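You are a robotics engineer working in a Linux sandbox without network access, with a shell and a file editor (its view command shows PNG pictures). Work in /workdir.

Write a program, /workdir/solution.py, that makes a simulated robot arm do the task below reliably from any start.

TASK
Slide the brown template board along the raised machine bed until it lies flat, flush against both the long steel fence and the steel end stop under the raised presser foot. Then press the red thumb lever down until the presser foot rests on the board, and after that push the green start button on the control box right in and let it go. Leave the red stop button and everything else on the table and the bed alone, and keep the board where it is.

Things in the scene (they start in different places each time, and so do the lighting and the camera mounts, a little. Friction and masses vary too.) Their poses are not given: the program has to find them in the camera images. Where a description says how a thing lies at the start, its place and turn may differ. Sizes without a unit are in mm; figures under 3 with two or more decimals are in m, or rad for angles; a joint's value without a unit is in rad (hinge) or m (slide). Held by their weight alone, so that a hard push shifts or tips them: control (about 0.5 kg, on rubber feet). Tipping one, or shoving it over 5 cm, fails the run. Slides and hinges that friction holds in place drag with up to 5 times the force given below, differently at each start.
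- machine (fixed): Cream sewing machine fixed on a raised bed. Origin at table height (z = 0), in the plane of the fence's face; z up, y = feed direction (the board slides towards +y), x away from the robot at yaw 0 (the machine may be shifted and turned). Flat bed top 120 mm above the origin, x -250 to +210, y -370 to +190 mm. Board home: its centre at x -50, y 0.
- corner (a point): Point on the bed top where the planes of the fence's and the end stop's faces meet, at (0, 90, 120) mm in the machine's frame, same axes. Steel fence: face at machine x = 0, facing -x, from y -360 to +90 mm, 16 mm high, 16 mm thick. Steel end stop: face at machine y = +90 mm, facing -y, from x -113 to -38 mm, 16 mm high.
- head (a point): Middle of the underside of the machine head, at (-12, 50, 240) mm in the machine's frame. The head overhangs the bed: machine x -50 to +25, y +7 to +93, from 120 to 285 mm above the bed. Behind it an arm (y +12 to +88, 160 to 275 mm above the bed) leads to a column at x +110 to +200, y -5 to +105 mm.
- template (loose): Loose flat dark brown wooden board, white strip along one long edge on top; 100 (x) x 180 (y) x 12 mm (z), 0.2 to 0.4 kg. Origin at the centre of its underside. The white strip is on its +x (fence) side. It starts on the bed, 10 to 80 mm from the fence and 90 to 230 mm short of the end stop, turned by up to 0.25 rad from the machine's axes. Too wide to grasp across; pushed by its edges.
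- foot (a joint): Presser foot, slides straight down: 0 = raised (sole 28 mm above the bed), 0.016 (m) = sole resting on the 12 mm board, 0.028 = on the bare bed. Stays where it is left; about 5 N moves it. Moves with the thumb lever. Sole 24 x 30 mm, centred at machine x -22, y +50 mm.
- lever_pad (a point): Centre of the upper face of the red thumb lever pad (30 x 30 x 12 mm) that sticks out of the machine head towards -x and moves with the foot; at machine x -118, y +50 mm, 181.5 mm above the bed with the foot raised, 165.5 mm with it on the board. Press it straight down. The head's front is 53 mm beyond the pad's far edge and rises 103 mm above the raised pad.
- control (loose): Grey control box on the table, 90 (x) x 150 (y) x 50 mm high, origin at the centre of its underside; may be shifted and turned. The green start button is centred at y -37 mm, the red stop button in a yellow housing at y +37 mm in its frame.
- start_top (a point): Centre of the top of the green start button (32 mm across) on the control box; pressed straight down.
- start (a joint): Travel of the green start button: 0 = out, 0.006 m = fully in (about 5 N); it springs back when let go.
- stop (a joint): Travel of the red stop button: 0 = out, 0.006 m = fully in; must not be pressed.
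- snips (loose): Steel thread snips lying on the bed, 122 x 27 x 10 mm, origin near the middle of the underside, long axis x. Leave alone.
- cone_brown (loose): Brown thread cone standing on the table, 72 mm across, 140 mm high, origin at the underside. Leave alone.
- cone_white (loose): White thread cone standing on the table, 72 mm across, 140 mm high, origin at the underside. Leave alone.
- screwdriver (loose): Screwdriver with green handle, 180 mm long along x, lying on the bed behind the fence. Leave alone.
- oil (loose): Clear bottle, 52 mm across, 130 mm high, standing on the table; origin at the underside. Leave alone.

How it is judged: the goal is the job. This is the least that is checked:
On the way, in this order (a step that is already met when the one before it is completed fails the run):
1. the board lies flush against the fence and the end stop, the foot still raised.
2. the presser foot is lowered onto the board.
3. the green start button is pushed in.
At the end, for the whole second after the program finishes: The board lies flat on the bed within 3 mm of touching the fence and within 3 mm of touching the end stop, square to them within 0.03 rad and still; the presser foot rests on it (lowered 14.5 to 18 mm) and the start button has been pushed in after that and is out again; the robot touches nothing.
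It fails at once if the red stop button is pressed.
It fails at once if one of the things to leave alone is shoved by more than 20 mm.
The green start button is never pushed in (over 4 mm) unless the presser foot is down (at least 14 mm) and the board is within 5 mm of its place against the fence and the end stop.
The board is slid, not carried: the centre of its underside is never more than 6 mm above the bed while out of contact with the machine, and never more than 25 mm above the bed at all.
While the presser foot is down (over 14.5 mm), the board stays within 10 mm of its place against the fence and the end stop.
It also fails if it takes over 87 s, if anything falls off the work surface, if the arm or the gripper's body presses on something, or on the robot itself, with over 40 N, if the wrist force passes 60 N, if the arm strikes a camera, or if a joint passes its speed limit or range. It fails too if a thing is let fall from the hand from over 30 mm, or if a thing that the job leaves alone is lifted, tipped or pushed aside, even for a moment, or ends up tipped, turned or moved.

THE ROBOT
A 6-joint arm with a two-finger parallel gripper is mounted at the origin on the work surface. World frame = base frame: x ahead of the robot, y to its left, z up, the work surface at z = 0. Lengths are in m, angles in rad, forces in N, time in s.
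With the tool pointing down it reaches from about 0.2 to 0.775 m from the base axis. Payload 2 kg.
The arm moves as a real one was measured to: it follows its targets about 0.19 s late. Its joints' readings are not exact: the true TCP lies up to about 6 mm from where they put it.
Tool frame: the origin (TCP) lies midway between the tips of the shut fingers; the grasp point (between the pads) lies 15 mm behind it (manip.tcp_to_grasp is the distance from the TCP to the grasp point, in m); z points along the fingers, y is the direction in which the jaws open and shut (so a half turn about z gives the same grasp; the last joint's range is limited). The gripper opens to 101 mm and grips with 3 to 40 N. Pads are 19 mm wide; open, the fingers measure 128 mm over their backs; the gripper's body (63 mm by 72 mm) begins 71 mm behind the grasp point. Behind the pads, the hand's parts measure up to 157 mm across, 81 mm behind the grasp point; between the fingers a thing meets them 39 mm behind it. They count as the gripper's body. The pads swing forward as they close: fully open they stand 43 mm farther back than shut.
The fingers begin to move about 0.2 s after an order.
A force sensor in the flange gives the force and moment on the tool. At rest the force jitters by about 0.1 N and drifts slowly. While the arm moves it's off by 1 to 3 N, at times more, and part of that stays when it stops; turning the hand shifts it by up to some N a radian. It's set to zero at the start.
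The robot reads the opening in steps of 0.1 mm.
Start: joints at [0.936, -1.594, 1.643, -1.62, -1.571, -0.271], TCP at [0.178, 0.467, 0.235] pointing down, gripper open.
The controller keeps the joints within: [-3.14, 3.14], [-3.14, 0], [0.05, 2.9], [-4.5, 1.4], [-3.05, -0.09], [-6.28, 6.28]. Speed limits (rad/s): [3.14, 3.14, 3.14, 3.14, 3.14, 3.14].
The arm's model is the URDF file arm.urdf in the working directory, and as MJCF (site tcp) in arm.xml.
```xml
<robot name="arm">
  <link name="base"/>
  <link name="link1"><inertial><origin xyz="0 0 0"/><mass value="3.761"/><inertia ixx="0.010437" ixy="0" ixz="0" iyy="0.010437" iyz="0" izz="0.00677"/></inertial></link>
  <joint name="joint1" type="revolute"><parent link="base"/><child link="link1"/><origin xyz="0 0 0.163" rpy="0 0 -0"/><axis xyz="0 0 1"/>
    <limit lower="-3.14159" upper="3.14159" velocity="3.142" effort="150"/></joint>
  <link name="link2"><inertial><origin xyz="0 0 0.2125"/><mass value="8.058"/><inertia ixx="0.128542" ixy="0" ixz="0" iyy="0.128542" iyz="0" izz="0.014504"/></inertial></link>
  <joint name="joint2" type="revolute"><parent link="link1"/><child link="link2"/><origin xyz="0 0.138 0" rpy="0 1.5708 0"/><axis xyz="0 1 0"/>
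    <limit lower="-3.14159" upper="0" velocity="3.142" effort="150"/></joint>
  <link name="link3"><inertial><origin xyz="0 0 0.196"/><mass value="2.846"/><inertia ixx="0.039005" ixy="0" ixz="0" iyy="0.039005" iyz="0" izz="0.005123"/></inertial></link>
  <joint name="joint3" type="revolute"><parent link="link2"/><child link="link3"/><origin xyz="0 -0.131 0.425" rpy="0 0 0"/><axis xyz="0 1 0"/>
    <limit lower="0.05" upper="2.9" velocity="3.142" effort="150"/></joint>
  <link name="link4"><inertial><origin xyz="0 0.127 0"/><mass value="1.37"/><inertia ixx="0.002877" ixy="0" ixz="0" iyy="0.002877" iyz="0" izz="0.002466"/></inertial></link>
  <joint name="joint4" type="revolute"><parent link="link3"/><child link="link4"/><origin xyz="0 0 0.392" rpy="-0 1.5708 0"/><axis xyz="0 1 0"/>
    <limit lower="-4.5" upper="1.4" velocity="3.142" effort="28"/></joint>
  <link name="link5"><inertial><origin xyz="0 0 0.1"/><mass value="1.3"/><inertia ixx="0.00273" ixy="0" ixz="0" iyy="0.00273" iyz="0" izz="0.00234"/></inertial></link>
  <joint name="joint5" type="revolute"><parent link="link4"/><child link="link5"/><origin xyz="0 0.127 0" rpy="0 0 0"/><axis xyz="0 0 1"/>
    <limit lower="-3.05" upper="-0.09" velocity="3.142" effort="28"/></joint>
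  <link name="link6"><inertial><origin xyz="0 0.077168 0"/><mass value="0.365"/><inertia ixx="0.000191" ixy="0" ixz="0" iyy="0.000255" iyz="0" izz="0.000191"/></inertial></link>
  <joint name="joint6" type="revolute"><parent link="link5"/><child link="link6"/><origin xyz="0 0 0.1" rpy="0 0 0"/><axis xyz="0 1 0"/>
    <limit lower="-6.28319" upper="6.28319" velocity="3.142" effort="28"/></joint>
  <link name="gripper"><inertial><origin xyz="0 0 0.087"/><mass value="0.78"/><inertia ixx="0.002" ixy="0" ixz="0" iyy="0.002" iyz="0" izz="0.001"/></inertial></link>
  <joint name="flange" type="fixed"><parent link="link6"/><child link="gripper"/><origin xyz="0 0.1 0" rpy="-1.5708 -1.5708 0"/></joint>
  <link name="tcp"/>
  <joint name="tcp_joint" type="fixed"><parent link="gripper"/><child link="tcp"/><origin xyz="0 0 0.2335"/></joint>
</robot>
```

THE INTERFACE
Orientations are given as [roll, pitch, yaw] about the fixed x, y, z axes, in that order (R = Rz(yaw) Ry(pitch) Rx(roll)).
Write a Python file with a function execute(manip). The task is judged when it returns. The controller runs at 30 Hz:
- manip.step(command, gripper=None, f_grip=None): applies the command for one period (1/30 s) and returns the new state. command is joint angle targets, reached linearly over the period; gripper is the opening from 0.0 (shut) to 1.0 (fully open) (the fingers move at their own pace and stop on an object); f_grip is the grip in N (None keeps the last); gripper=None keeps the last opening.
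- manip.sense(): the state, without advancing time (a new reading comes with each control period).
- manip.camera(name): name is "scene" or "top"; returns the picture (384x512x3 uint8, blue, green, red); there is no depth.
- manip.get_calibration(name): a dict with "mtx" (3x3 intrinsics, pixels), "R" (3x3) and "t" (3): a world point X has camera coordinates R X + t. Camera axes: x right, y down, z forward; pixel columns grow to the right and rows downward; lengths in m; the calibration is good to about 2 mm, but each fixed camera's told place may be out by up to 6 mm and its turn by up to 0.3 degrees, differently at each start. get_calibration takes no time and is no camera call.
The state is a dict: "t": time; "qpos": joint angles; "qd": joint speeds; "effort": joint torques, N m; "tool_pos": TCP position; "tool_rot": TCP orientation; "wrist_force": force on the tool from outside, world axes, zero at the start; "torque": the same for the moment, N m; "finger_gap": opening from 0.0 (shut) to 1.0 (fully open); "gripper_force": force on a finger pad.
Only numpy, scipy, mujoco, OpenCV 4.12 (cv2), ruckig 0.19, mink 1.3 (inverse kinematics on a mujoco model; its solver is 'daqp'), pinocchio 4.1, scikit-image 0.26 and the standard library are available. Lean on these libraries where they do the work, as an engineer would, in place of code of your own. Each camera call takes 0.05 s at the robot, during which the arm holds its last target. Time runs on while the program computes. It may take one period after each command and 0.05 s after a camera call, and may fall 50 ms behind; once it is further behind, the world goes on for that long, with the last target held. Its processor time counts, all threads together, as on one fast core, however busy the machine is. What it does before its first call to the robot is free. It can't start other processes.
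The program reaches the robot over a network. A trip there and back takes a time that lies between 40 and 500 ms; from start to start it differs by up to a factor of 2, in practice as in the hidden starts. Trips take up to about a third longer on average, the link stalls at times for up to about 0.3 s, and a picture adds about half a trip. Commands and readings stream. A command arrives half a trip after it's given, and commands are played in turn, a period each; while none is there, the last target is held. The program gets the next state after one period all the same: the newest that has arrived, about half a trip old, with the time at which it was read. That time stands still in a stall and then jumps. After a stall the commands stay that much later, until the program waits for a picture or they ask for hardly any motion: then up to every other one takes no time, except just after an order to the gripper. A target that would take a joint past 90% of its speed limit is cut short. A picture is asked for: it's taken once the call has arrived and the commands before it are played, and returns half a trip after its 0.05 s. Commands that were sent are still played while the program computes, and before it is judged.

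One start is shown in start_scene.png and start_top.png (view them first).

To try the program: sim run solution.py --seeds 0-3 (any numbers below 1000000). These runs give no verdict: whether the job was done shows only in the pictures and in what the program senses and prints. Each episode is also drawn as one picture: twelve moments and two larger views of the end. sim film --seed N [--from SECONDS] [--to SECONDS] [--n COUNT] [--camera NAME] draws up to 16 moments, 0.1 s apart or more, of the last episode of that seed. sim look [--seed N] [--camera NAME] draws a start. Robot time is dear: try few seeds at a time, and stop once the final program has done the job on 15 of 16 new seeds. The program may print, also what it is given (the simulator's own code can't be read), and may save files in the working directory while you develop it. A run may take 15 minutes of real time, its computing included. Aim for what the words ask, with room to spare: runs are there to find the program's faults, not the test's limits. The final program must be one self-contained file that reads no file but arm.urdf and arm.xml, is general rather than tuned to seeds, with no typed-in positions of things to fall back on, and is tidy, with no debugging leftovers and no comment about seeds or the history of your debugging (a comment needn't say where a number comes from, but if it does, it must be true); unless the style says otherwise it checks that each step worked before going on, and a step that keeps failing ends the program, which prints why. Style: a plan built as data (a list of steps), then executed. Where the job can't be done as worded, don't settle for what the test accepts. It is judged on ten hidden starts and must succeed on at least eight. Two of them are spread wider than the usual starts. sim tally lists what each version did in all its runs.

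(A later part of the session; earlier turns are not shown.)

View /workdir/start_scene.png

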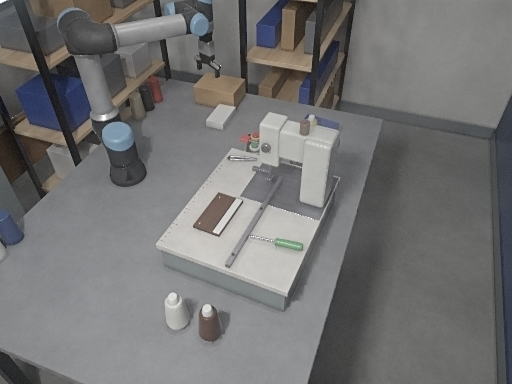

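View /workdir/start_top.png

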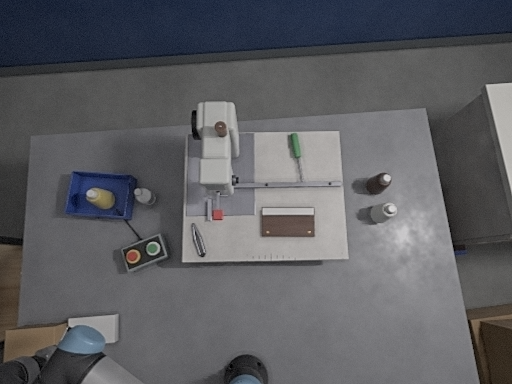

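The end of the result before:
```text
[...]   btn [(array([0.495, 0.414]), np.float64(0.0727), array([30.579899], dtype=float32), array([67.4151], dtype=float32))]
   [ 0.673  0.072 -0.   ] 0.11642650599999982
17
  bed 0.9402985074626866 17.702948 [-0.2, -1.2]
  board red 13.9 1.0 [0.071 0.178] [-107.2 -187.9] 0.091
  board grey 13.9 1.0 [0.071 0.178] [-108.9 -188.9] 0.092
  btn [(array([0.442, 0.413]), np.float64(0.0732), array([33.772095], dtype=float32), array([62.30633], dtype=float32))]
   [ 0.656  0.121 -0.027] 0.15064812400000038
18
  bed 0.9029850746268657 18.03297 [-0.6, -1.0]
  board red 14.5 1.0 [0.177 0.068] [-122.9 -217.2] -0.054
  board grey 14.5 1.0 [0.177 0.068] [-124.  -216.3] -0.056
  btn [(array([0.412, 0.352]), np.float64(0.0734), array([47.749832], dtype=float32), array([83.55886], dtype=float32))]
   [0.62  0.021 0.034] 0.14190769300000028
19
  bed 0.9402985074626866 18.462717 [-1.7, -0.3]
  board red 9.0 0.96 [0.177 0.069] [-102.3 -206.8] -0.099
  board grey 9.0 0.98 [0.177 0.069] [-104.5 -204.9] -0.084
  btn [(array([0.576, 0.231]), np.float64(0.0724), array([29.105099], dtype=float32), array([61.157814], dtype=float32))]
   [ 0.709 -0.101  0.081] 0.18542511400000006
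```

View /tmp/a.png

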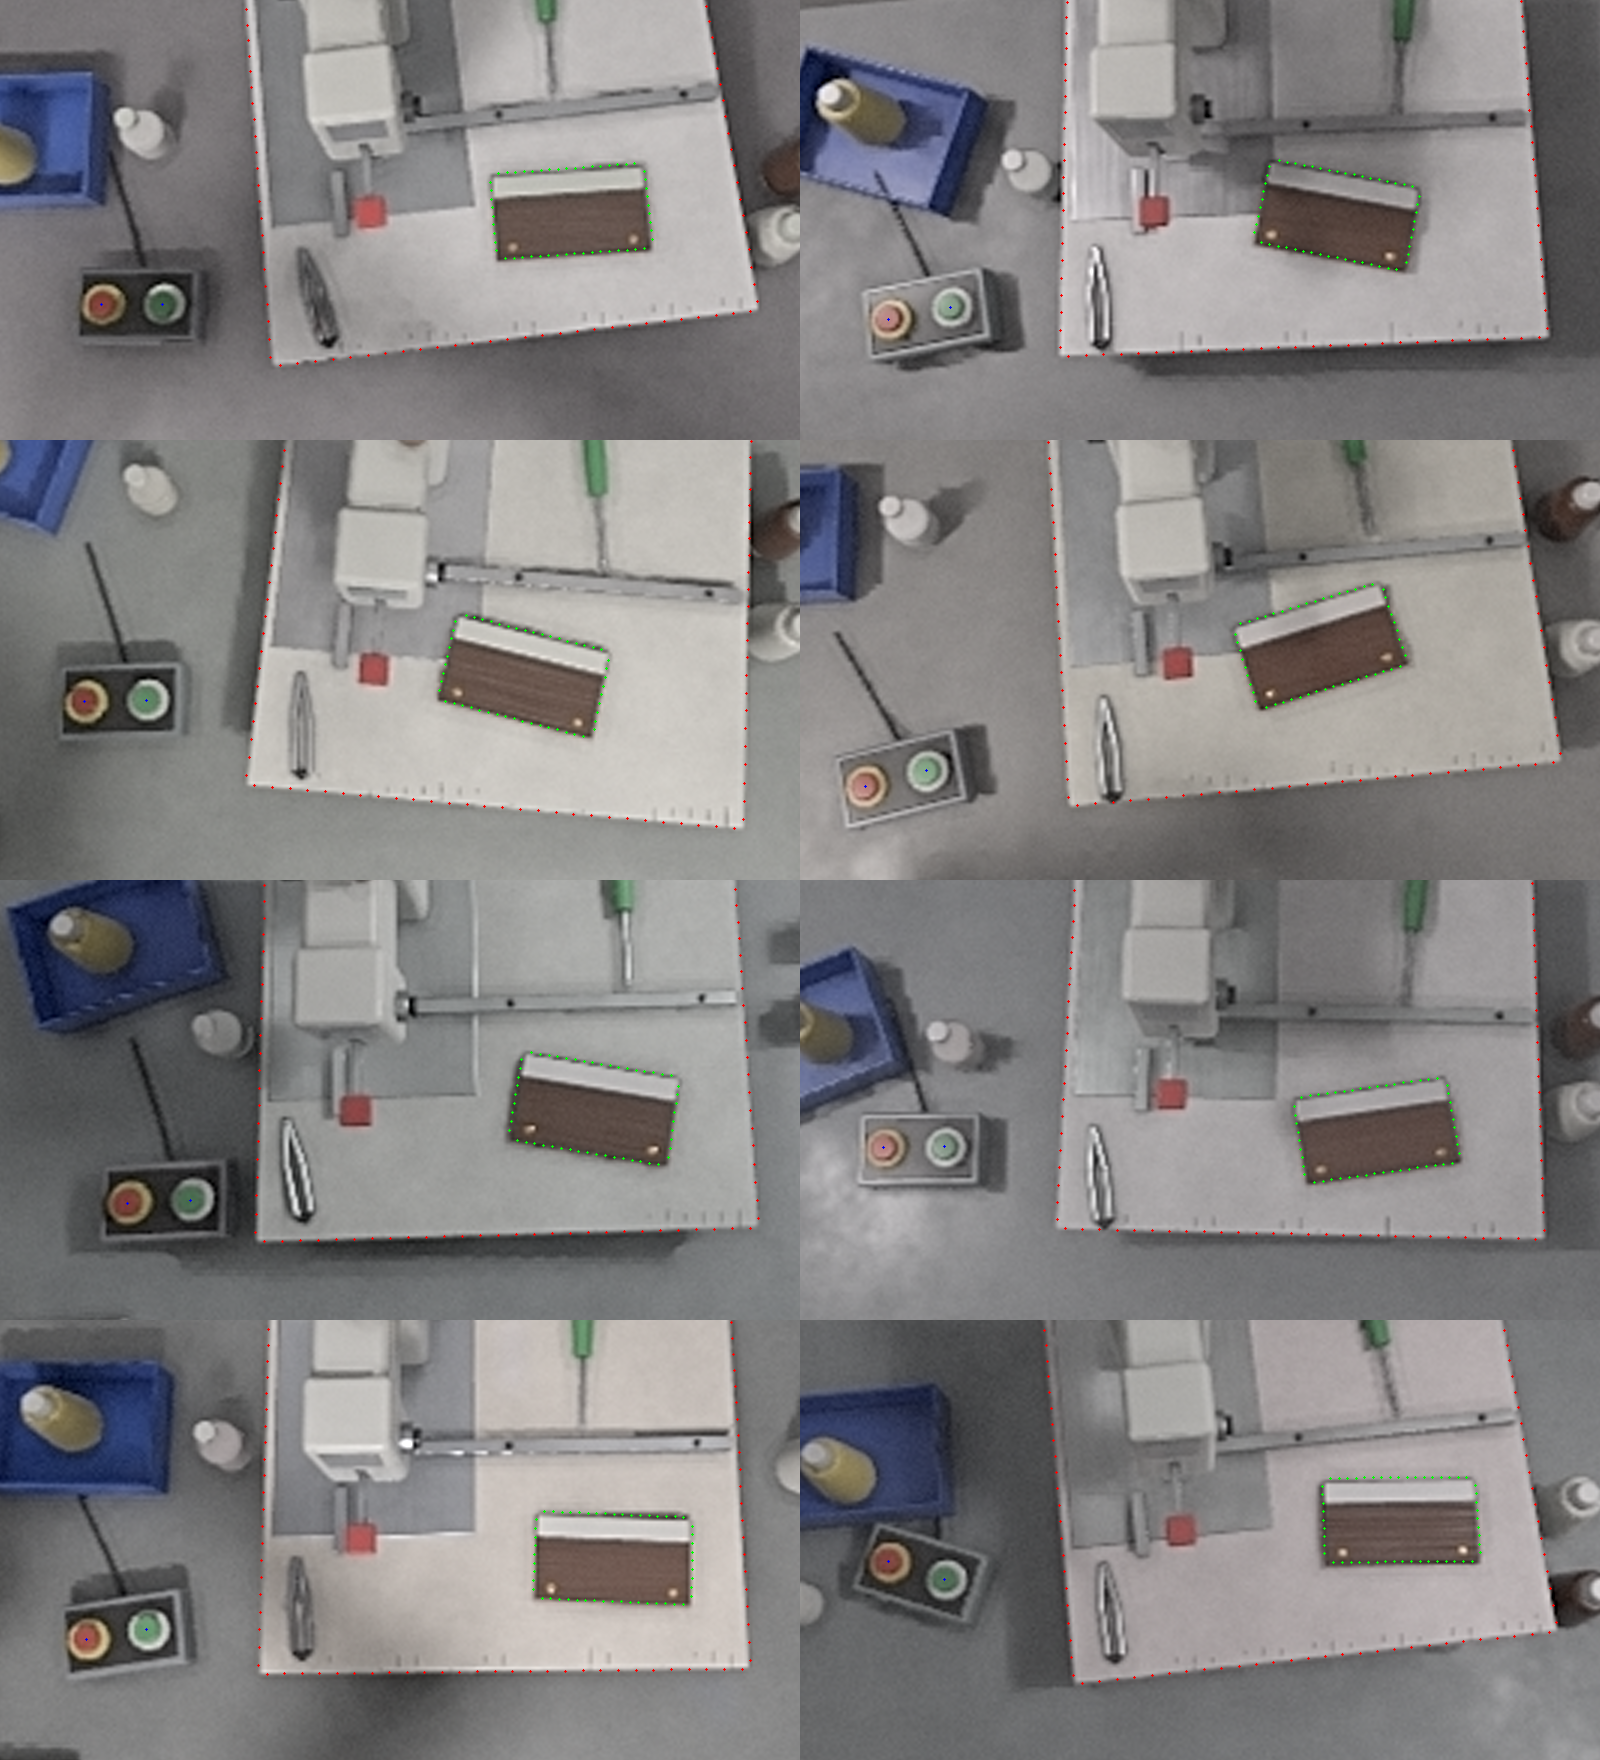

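```bash
cd /workdir; cat percep.py > exp1.py; cat >> exp1.py <<'E'

import mink, mujoco, ruckig, pickle
DT=1/30
class Arm:
    def __init__(s, manip):
        s.manip=manip; s.model=mujoco.MjModel.from_xml_path('arm.xml')
        s.config=mink.Configuration(s.model); s.task=mink.FrameTask('tcp','site',1.0,1.0)
        s.state=manip.sense(); s.config.update(s.state['qpos'])
        s.target=np.append(s.state['tool_pos'],s.state['tool_rot'][2]); s.log=[]; s.tag=''; s.grip=None
    def send(s,target):
        s.target=np.array(target,float)
        s.task.set_target(mink.SE3.from_rotation_and_translation(mink.SO3.from_rpy_radians(np.pi,0,target[3]),s.target[:3]))
        for _ in range(2): s.config.integrate_inplace(mink.solve_ik(s.config,[s.task],DT,'daqp',1e-9),DT)
        s.state=s.manip.step(s.config.q.copy(),s.grip,40)
        s.log.append((s.tag,s.target.copy(),s.state))
    def hold(s,t):
        for _ in range(int(t/DT)): s.send(s.target)
    def move(s,goal,v=.3):
        inp=ruckig.InputParameter(4); inp.current_position=s.target; inp.target_position=list(goal)
        inp.max_velocity=[v,v,v,1.5]; inp.max_acceleration=[1,1,1,4]; inp.max_jerk=[6,6,6,25]; inp.synchronization=ruckig.Synchronization.Phase
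        tr=ruckig.Trajectory(4); ruckig.Ruckig(4).calculate(inp,tr)
        for t in np.arange(DT,tr.duration+DT,DT): s.send(tr.at_time(min(t,tr.duration))[0])
    def probe(s,d,dist,v,F):
        d=np.append(d,0); s.hold(.5); f0=s.state['wrist_force']
        for i in range(int(dist/v/DT)):
            s.send(s.target+d*v*DT)
            if -(s.state['wrist_force']-f0)@d[:3]>F: break
        s.hold(.7)
def execute(manip):
    v=View(manip.camera('top'),manip.get_calibration('top'))
    m=find_machine(v); b=find_board(v,m); g,r=find_buttons(v)
    a=Arm(manip)
    W=lambda xy,z,yaw: np.array([*m.to_parent(xy),z,m.yaw+yaw])
    try:
        a.grip=0.
        a.move([*a.target[:2],.40,a.target[3]])
        p=b.to_parent([-.085,0])
        a.move(W(p,.40,0)); a.move(W(p,.132,0)); a.tag='shut'; a.probe([0,0,-1],.03,.004,12); a.tag=''
        a.move(a.target+[0,0,.01,0]); a.grip=.45; a.hold(1.2); a.move(W(p,.128,0));a.tag='open'; a.probe([0,0,-1],.03,.004,12); a.tag=''
        a.move(a.target+[0,0,.005,0]); a.tag='push'
        a.hold(.5)
        a.move(W([-.125,p[1]],a.target[2],0),.04); a.tag='fence'; a.probe([*m.turn([1,0]),0],.04,.004,15); a.tag=''
        a.move(a.target+[*m.turn([-.01,0]),0,0]); a.move(a.target+[0,0,.04,0]); a.hold(.5)
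    finally:
        pickle.dump((m.x,m.y,m.yaw,a.log),open('/workdir/data/exp1.pk','wb'))
E
sim run exp1.py --seeds 0
cat > pl.py <<'E'
import pickle,sys,numpy as np
x,y,yaw,L=pickle.load(open(sys.argv[1],'rb'))
R=np.array([[np.cos(yaw),np.sin(yaw),0],[-np.sin(yaw),np.cos(yaw),0],[0,0,1]])
np.set_printoptions(suppress=True,precision=2,linewidth=200)
for i,(tag,t,s) in enumerate(L):
    if tag and i%int(sys.argv[2])==0 and (len(sys.argv)<4 or tag in sys.argv[3:]): print(tag,round(s['t'],2),1000*R@(t[:3]-[x,y,0]),1000*R@(s['tool_pos']-[x,y,0]),R@s['wrist_force'],round(s['finger_gap'],3),round(s['gripper_force'],1))
E
python pl.py data/exp1.pk 3
```

```text
seed 0: ran (25.36 s, 0.1 s of it while the program computed)
  peaks (forces smoothed over 0.04 s; joint_speed as a share of its limit): {'wrist_N': 36.23, 'joint_speed': 0.32}
  printed:
      bed 0.917910447761194 16.48079 [-0.9, -0.6]
      board red 15.0 1.0 [0.072 0.178] [-109.8 -145.6] 0.222
      btn [(array([0.414, 0.379]), np.float64(0.0737), array([34.909985], dtype=float32), array([75.921036], dtype=float32))]
seed 0 drawn, picture: /workdir/pics/film_21_0.png
1 run
shut 5.14 [-192.72 -164.26  132.  ] [-192.62 -164.34  139.75] [ 3.61 -5.36 -2.24] -0.0 0.0
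shut 5.24 [-192.72 -164.26  132.  ] [-192.71 -164.26  134.94] [ 4.73 -4.88 -0.34] -0.0 0.0
shut 5.34 [-192.72 -164.26  132.  ] [-192.72 -164.27  133.07] [ 4.52 -4.38 -0.44] -0.0 0.0
shut 5.43 [-192.72 -164.26  132.  ] [-192.73 -164.26  132.41] [ 4.58 -4.6  -0.29] -0.0 0.0
shut 5.54 [-192.72 -164.26  132.  ] [-192.74 -164.25  132.13] [ 4.69 -4.9  -0.38] -0.0 0.0
shut 5.63 [-192.72 -164.26  131.6 ] [-192.7  -164.24  132.05] [ 4.44 -4.68 -0.1 ] -0.0 0.0
shut 5.74 [-192.72 -164.26  131.2 ] [-192.71 -164.27  131.97] [ 4.87 -4.73  0.06] -0.0 0.0
shut 5.84 [-192.72 -164.26  130.8 ] [-192.7  -164.27  131.72] [ 4.9  -4.7  -0.22] -0.0 0.0
shut 5.93 [-192.72 -164.26  130.4 ] [-192.72 -164.27  131.4 ] [ 4.88 -4.48 -0.26] -0.0 0.0
shut 6.03 [-192.72 -164.26  130.  ] [-192.71 -164.27  131.02] [ 4.78 -4.47 -0.21] -0.0 0.0
shut 6.13 [-192.72 -164.26  129.6 ] [-192.72 -164.28  130.64] [ 4.46 -4.5  -0.5 ] -0.0 0.0
shut 6.24 [-192.72 -164.26  129.2 ] [-192.73 -164.25  130.19] [ 4.58 -4.36 -0.57] -0.0 0.0
shut 6.34 [-192.72 -164.26  128.8 ] [-192.73 -164.25  129.79] [ 4.93 -4.38 -0.47] -0.0 0.0
shut 6.44 [-192.72 -164.26  128.4 ] [-192.72 -164.24  129.41] [ 4.71 -4.35 -0.32] -0.0 0.0
shut 6.54 [-192.72 -164.26  128.  ] [-192.71 -164.25  129.02] [ 4.57 -4.58 -0.04] -0.0 0.0
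shut 6.63 [-192.72 -164.26  127.6 ] [-192.73 -164.26  128.62] [ 4.48 -4.29  0.08] -0.0 0.0
shut 6.73 [-192.72 -164.26  127.2 ] [-192.72 -164.25  128.26] [ 4.78 -4.34  0.  ] -0.0 0.0
shut 6.84 [-192.72 -164.26  126.8 ] [-192.72 -164.25  127.8 ] [ 4.27 -4.19 -0.36] -0.0 0.0
shut 6.94 [-192.72 -164.26  126.4 ] [-192.74 -164.26  127.4 ] [ 4.28 -4.08 -0.01] -0.0 0.0
shut 7.04 [-192.72 -164.26  126.  ] [-192.72 -164.28  127.01] [ 4.22 -4.3  -0.1 ] -0.0 0.0
shut 7.13 [-192.72 -164.26  125.6 ] [-192.73 -164.27  126.64] [ 3.96 -4.13  0.03] -0.0 0.0
shut 7.24 [-192.72 -164.26  125.2 ] [-192.73 -164.26  126.22] [ 4.74 -3.96 -0.36] -0.0 0.0
shut 7.34 [-192.72 -164.26  124.8 ] [-192.71 -164.26  125.81] [ 4.69 -4.69 -0.31] -0.0 0.0
shut 7.44 [-192.72 -164.26  124.4 ] [-192.74 -164.26  125.39] [ 4.51 -4.62 -0.45] -0.0 0.0
shut 7.54 [-192.72 -164.26  124.  ] [-192.71 -164.29  125.03] [ 5.09 -4.   -0.18] -0.0 0.0
shut 7.64 [-192.72 -164.26  123.6 ] [-192.75 -164.26  124.58] [ 5.17 -4.23 -0.32] -0.0 0.0
shut 7.73 [-192.72 -164.26  123.2 ] [-192.71 -164.26  124.25] [ 5.13 -3.96 -0.33] -0.0 0.0
shut 7.83 [-192.72 -164.26  122.8 ] [-192.71 -164.27  123.84] [ 5.02 -4.18 -0.08] -0.0 0.0
shut 7.93 [-192.72 -164.26  122.4 ] [-192.72 -164.29  123.45] [ 5.4  -4.04 -0.33] -0.0 0.0
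shut 8.04 [-192.72 -164.26  122.  ] [-192.72 -164.32  123.15] [ 1.85 -2.51  7.98] 0.0 4.1
shut 8.14 [-192.72 -164.26  121.73] [-192.65 -164.36  123.1 ] [-1.77 -0.49 17.21] 0.0 8.5
shut 8.24 [-192.72 -164.26  121.73] [-192.67 -164.39  123.  ] [-5.53  1.46 25.99] 0.0 12.9
shut 8.34 [-192.72 -164.26  121.73] [-192.63 -164.43  123.01] [-7.62  2.58 30.64] 0.001 15.1
shut 8.44 [-192.72 -164.26  121.73] [-192.65 -164.41  122.97] [-8.46  2.97 32.  ] 0.001 15.9
shut 8.54 [-192.72 -164.26  121.73] [-192.65 -164.43  122.97] [-8.39  3.05 32.67] 0.001 16.2
shut 8.64 [-192.72 -164.26  121.73] [-192.63 -164.44  122.98] [-8.76  3.01 32.74] 0.001 16.3
shut 8.74 [-192.72 -164.26  121.73] [-192.61 -164.43  122.99] [-8.77  2.93 32.92] 0.001 16.3
open 10.74 [-192.72 -164.26  128.  ] [-192.7  -164.27  130.63] [ 4.67 -5.03  0.1 ] 0.449 0.0
open 10.84 [-192.72 -164.26  128.  ] [-192.72 -164.25  129.21] [ 4.45 -4.68  0.04] 0.449 0.0
open 10.94 [-192.72 -164.26  128.  ] [-192.76 -164.25  128.47] [ 4.5  -4.59 -0.23] 0.449 0.0
open 11.03 [-192.72 -164.26  128.  ] [-192.74 -164.25  128.18] [ 4.51 -4.6  -0.28] 0.449 0.0
open 11.13 [-192.72 -164.26  128.  ] [-192.74 -164.23  128.03] [ 4.54 -4.9  -0.5 ] 0.449 0.0
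open 11.24 [-192.72 -164.26  127.87] [-192.7  -164.28  128.03] [ 4.44 -4.59 -0.7 ] 0.449 0.0
open 11.34 [-192.72 -164.26  127.47] [-192.71 -164.25  128.03] [ 4.33 -4.45 -0.64] 0.449 0.0
open 11.44 [-192.72 -164.26  127.07] [-192.72 -164.27  127.92] [ 4.32 -4.75 -0.69] 0.449 0.0
open 11.54 [-192.72 -164.26  126.67] [-192.72 -164.27  127.65] [ 4.44 -4.59 -0.59] 0.449 0.0
open 11.64 [-192.72 -164.26  126.27] [-192.72 -164.26  127.3 ] [ 4.11 -4.64  0.08] 0.449 0.0
open 11.74 [-192.72 -164.26  125.87] [-192.71 -164.27  126.94] [ 4.7  -4.86 -0.28] 0.449 0.0
open 11.84 [-192.72 -164.26  125.47] [-192.72 -164.26  126.54] [ 4.62 -4.87 -0.36] 0.449 0.0
open 11.94 [-192.72 -164.26  125.07] [-192.73 -164.24  126.12] [ 5.18 -4.31 -0.35] 0.449 0.0
open 12.04 [-192.72 -164.26  124.67] [-192.71 -164.26  125.75] [ 4.85 -4.8  -0.45] 0.449 0.0
open 12.13 [-192.72 -164.26  124.27] [-192.73 -164.29  125.38] [ 4.83 -4.69 -0.52] 0.449 0.0
open 12.24 [-192.72 -164.26  123.87] [-192.72 -164.25  124.96] [ 4.79 -4.44 -0.41] 0.449 0.0
open 12.34 [-192.72 -164.26  123.47] [-192.71 -164.24  124.54] [ 4.54 -4.25 -0.1 ] 0.449 0.0
open 12.43 [-192.72 -164.26  123.07] [-192.71 -164.27  124.17] [ 4.27 -4.19 -0.12] 0.449 0.0
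open 12.54 [-192.72 -164.26  122.67] [-192.72 -164.25  123.74] [ 4.77 -4.37 -0.11] 0.449 0.0
open 12.64 [-192.72 -164.26  122.27] [-192.72 -164.27  123.35] [ 4.7  -4.26  0.12] 0.449 0.0
open 12.74 [-192.72 -164.26  121.87] [-192.71 -164.29  122.96] [ 4.82 -4.34  0.13] 0.449 0.0
open 12.84 [-192.72 -164.26  121.47] [-192.74 -164.27  122.52] [ 4.95 -4.27  0.14] 0.449 0.0
open 12.94 [-192.72 -164.26  121.07] [-192.73 -164.25  122.12] [ 4.89 -4.66  0.03] 0.449 0.0
open 13.04 [-192.72 -164.26  120.67] [-192.71 -164.26  121.73] [ 5.08 -4.72  0.29] 0.449 0.0
open 13.14 [-192.72 -164.26  120.27] [-192.73 -164.25  121.33] [ 5.12 -4.79  0.26] 0.449 0.0
open 13.24 [-192.72 -164.26  119.87] [-192.73 -164.25  120.92] [ 4.72 -4.79  0.01] 0.449 0.0
open 13.34 [-192.72 -164.26  119.47] [-192.72 -164.25  120.54] [ 4.26 -4.82  0.16] 0.449 0.0
open 13.43 [-192.72 -164.26  119.07] [-192.72 -164.27  120.17] [ 3.81 -4.51  0.29] 0.449 0.0
open 13.54 [-192.72 -164.26  118.67] [-192.72 -164.29  119.76] [ 3.87 -4.33  0.09] 0.449 0.0
open 13.64 [-192.72 -164.26  118.27] [-192.71 -164.26  119.34] [ 4.22 -5.12 -0.33] 0.449 0.0
open 13.74 [-192.72 -164.26  117.87] [-192.72 -164.25  118.95] [ 4.64 -4.88 -0.05] 0.449 0.0
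open 13.84 [-192.72 -164.26  117.47] [-192.71 -164.28  118.55] [ 4.47 -4.84 -0.07] 0.449 0.0
open 13.94 [-192.72 -164.26  117.07] [-192.72 -164.25  118.13] [ 3.88 -4.5   0.07] 0.449 0.0
open 14.04 [-192.72 -164.26  116.67] [-192.73 -164.27  117.73] [ 4.15 -4.07  0.12] 0.449 0.0
open 14.14 [-192.72 -164.26  116.27] [-192.74 -164.26  117.33] [ 4.3  -4.18 -0.23] 0.449 0.0
open 14.24 [-192.72 -164.26  115.87] [-192.72 -164.28  116.94] [ 4.1  -4.3   0.84] 0.449 0.3
open 14.33 [-192.72 -164.26  115.47] [-192.68 -164.33  116.8 ] [ 0.47 -1.66  9.76] 0.451 4.8
open 14.43 [-192.72 -164.26  115.33] [-192.66 -164.38  116.69] [-2.66  0.26 17.3 ] 0.451 8.8
open 14.54 [-192.72 -164.26  115.33] [-192.64 -164.41  116.58] [-6.08  2.79 25.62] 0.451 12.8
open 14.63 [-192.72 -164.26  115.33] [-192.6  -164.45  116.57] [-7.49  3.59 28.74] 0.451 14.4
open 14.74 [-192.72 -164.26  115.33] [-192.61 -164.45  116.53] [-8.08  4.26 29.89] 0.451 15.1
open 14.83 [-192.72 -164.26  115.33] [-192.6  -164.45  116.56] [-8.49  4.38 30.55] 0.451 15.3
open 14.94 [-192.72 -164.26  115.33] [-192.6  -164.45  116.53] [-8.42  4.28 30.73] 0.451 15.4
open 15.04 [-192.72 -164.26  115.33] [-192.59 -164.47  116.53] [-8.5   4.53 30.66] 0.451 15.4
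push 15.44 [-192.72 -164.26  120.33] [-192.73 -164.24  117.44] [ 4.22 -4.87 -0.36] 0.449 0.0
push 15.53 [-192.72 -164.26  120.33] [-192.68 -164.24  118.87] [ 4.13 -5.08 -0.43] 0.449 0.0
push 15.63 [-192.72 -164.26  120.33] [-192.7  -164.25  119.75] [ 5.14 -4.8  -0.47] 0.449 0.0
push 15.74 [-192.72 -164.26  120.33] [-192.72 -164.26  120.12] [ 5.38 -4.56 -0.37] 0.449 0.0
push 15.84 [-192.72 -164.26  120.33] [-192.73 -164.27  120.25] [ 4.98 -4.37 -0.69] 0.449 0.0
push 15.94 [-192.43 -164.26  120.33] [-192.71 -164.25  120.31] [ 4.92 -4.18 -0.57] 0.449 0.0
push 16.04 [-189.32 -164.26  120.33] [-192.72 -164.25  120.33] [ 4.91 -4.57 -0.53] 0.449 0.0
push 16.14 [-185.32 -164.26  120.33] [-192.34 -164.23  120.33] [ 4.68 -4.33 -0.51] 0.449 0.0
push 16.24 [-181.32 -164.26  120.33] [-190.51 -164.25  120.34] [ 4.43 -4.72  0.1 ] 0.449 0.0
push 16.34 [-177.32 -164.26  120.33] [-187.44 -164.24  120.36] [ 4.13 -5.11  0.18] 0.449 0.0
push 16.4 [-173.32 -164.26  120.33] [-185.35 -164.28  120.35] [ 3.55 -5.12 -0.37] 0.449 0.0
push 16.54 [-169.32 -164.26  120.33] [-179.93 -164.29  120.35] [ 4.57 -4.28 -0.29] 0.449 0.0
push 16.63 [-165.32 -164.26  120.33] [-176.76 -164.28  120.33] [ 3.15 -4.02 -0.07] 0.451 0.4
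push 16.74 [-161.32 -164.26  120.33] [-172.82 -164.27  120.36] [ 3.43 -4.1   0.13] 0.451 0.4
push 16.84 [-157.32 -164.26  120.33] [-168.95 -164.27  120.35] [ 4.2  -4.36  0.45] 0.451 0.4
push 16.94 [-153.32 -164.26  120.33] [-165.03 -164.28  120.35] [ 3.51 -5.14 -0.26] 0.451 0.4
push 17.04 [-149.32 -164.26  120.33] [-161.05 -164.27  120.36] [ 3.35 -4.6   1.51] 0.451 0.4
push 17.14 [-145.32 -164.26  120.33] [-157.05 -164.27  120.38] [ 3.61 -3.86  0.87] 0.451 0.4
push 17.23 [-141.32 -164.26  120.33] [-153.41 -164.26  120.35] [ 3.53 -5.07  0.74] 0.451 0.4
push 17.34 [-137.32 -164.26  120.33] [-149.07 -164.28  120.36] [ 3.54 -4.97  0.09] 0.451 0.4
push 17.44 [-133.32 -164.26  120.33] [-145.05 -164.28  120.37] [ 3.08 -5.37 -0.02] 0.451 0.4
push 17.54 [-129.32 -164.26  120.33] [-141.04 -164.25  120.39] [ 3.37 -4.24 -0.16] 0.451 0.4
push 17.64 [-125.72 -164.26  120.33] [-137.04 -164.25  120.37] [ 3.72 -4.36 -0.19] 0.451 0.4
push 17.73 [-125.   -164.26  120.33] [-133.4  -164.27  120.38] [ 2.93 -3.88  0.34] 0.451 0.4
fence 17.83 [-125.   -164.26  120.33] [-129.54 -164.28  120.38] [ 3.57 -3.81  0.62] 0.451 0.4
fence 17.94 [-125.   -164.26  120.33] [-126.8  -164.28  120.4 ] [ 4.04 -4.37  0.87] 0.451 0.4
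fence 18.03 [-125.   -164.26  120.33] [-125.78 -164.22  120.33] [ 4.11 -4.57  1.23] 0.451 0.4
fence 18.14 [-125.   -164.26  120.33] [-125.32 -164.27  120.32] [ 3.98 -4.43  1.21] 0.451 0.4
fence 18.23 [-125.   -164.26  120.33] [-125.16 -164.23  120.33] [ 3.81 -4.69  0.8 ] 0.451 0.4
fence 18.34 [-124.6  -164.26  120.33] [-125.1  -164.25  120.36] [ 3.94 -4.73  0.59] 0.451 0.4
fence 18.44 [-124.2  -164.26  120.33] [-125.01 -164.22  120.34] [ 3.92 -4.55  0.74] 0.451 0.4
fence 18.54 [-123.8  -164.26  120.33] [-124.79 -164.26  120.32] [ 3.94 -4.53  1.09] 0.451 0.4
fence 18.64 [-123.4  -164.26  120.33] [-124.44 -164.26  120.36] [ 3.46 -4.48  0.88] 0.451 0.4
fence 18.74 [-123.   -164.26  120.33] [-124.08 -164.21  120.32] [ 3.34 -4.56  0.72] 0.451 0.4
fence 18.84 [-122.6  -164.26  120.33] [-123.68 -164.24  120.36] [ 3.31 -4.32  0.28] 0.451 0.4
fence 18.94 [-122.2  -164.26  120.33] [-123.25 -164.24  120.37] [ 4.06 -4.92  0.66] 0.451 0.4
fence 19.04 [-121.8  -164.26  120.33] [-122.9  -164.24  120.33] [ 3.84 -5.01  0.45] 0.451 0.4
fence 19.14 [-121.4  -164.26  120.33] [-122.47 -164.26  120.38] [ 3.72 -4.78  0.49] 0.451 0.4
fence 19.24 [-121.   -164.26  120.33] [-122.1  -164.25  120.33] [ 3.46 -4.13  0.7 ] 0.451 0.4
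fence 19.34 [-120.6  -164.26  120.33] [-121.7  -164.23  120.34] [ 3.4  -4.4   0.17] 0.451 0.4
fence 19.44 [-120.2  -164.26  120.33] [-121.28 -164.26  120.35] [ 3.47 -4.37  0.18] 0.451 0.4
fence 19.54 [-119.8  -164.26  120.33] [-120.87 -164.26  120.37] [ 3.85 -4.42  0.7 ] 0.451 0.4
fence 19.63 [-119.4  -164.26  120.33] [-120.52 -164.25  120.36] [ 3.99 -3.73  0.82] 0.451 0.4
fence 19.74 [-119.   -164.26  120.33] [-120.09 -164.25  120.35] [ 3.53 -4.18  1.04] 0.451 0.4
fence 19.84 [-118.6  -164.26  120.33] [-119.67 -164.24  120.35] [ 3.68 -4.12  0.7 ] 0.451 0.4
fence 19.94 [-118.2  -164.26  120.33] [-119.26 -164.25  120.39] [ 3.56 -4.15  0.89] 0.451 0.4
fence 20.04 [-117.8  -164.26  120.33] [-118.88 -164.23  120.34] [ 3.43 -3.98  1.17] 0.451 0.4
fence 20.14 [-117.4  -164.26  120.33] [-118.49 -164.24  120.35] [ 3.5  -4.11  1.03] 0.451 0.4
fence 20.24 [-117.   -164.26  120.33] [-118.1  -164.27  120.36] [ 3.44 -4.16  0.84] 0.451 0.4
fence 20.34 [-116.6  -164.26  120.33] [-117.68 -164.24  120.32] [ 3.6  -4.47  0.9 ] 0.451 0.5
fence 20.44 [-116.2  -164.26  120.33] [-117.3  -164.21  120.32] [ 3.89 -4.14  0.7 ] 0.451 0.5
fence 20.54 [-115.8  -164.26  120.33] [-116.91 -164.22  120.33] [ 3.94 -4.36  0.85] 0.451 0.5
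fence 20.64 [-115.4  -164.26  120.33] [-116.48 -164.24  120.35] [ 4.19 -4.57  0.36] 0.451 0.5
fence 20.74 [-115.   -164.26  120.33] [-116.12 -164.2   120.3 ] [ 3.69 -4.14  0.49] 0.451 0.5
fence 20.84 [-114.6  -164.26  120.33] [-115.71 -164.22  120.35] [ 3.77 -4.38  0.84] 0.451 0.5
fence 20.94 [-114.2  -164.26  120.33] [-115.3  -164.2   120.34] [ 3.35 -4.33  0.49] 0.451 0.5
fence 21.04 [-113.8  -164.26  120.33] [-114.89 -164.22  120.34] [ 3.3  -4.17  0.75] 0.451 0.5
fence 21.13 [-113.4  -164.26  120.33] [-114.52 -164.21  120.34] [ 3.46 -4.08  0.6 ] 0.451 0.5
fence 21.24 [-113.   -164.26  120.33] [-114.08 -164.22  120.36] [ 3.39 -4.18  1.13] 0.451 0.5
fence 21.33 [-112.6  -164.26  120.33] [-113.73 -164.22  120.33] [ 3.5  -3.83  1.07] 0.451 0.5
fence 21.44 [-112.2  -164.26  120.33] [-113.5  -164.21  120.31] [-0.42 -3.49  3.64] 0.451 2.3
fence 21.54 [-111.8  -164.26  120.33] [-113.38 -164.22  120.26] [-3.97 -3.49  5.59] 0.451 4.1
fence 21.64 [-111.4  -164.26  120.33] [-113.29 -164.24  120.24] [-7.45 -3.23  7.47] 0.451 5.9
fence 21.74 [-111.   -164.26  120.33] [-113.18 -164.26  120.19] [-11.08  -3.28   9.96] 0.451 7.8
fence 21.84 [-110.87 -164.26  120.33] [-113.04 -164.28  120.2 ] [-14.44  -2.89  12.54] 0.451 9.6
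fence 21.93 [-110.87 -164.26  120.33] [-112.95 -164.26  120.18] [-17.76  -2.97  15.01] 0.451 11.2
fence 22.03 [-110.87 -164.26  120.33] [-112.92 -164.28  120.16] [-19.69  -2.79  16.07] 0.451 12.2
fence 22.14 [-110.87 -164.26  120.33] [-112.89 -164.26  120.17] [-20.42  -2.78  16.47] 0.452 12.6
fence 22.15 [-110.87 -164.26  120.33] [-112.87 -164.27  120.17] [-20.83  -2.7   16.26] 0.452 12.6
fence 22.15 [-110.87 -164.26  120.33] [-112.87 -164.27  120.17] [-20.83  -2.7   16.26] 0.452 12.6
fence 22.44 [-110.87 -164.26  120.33] [-112.89 -164.28  120.15] [-20.82  -2.74  16.46] 0.452 12.7
```

View /workdir/pics/film_21_0.png

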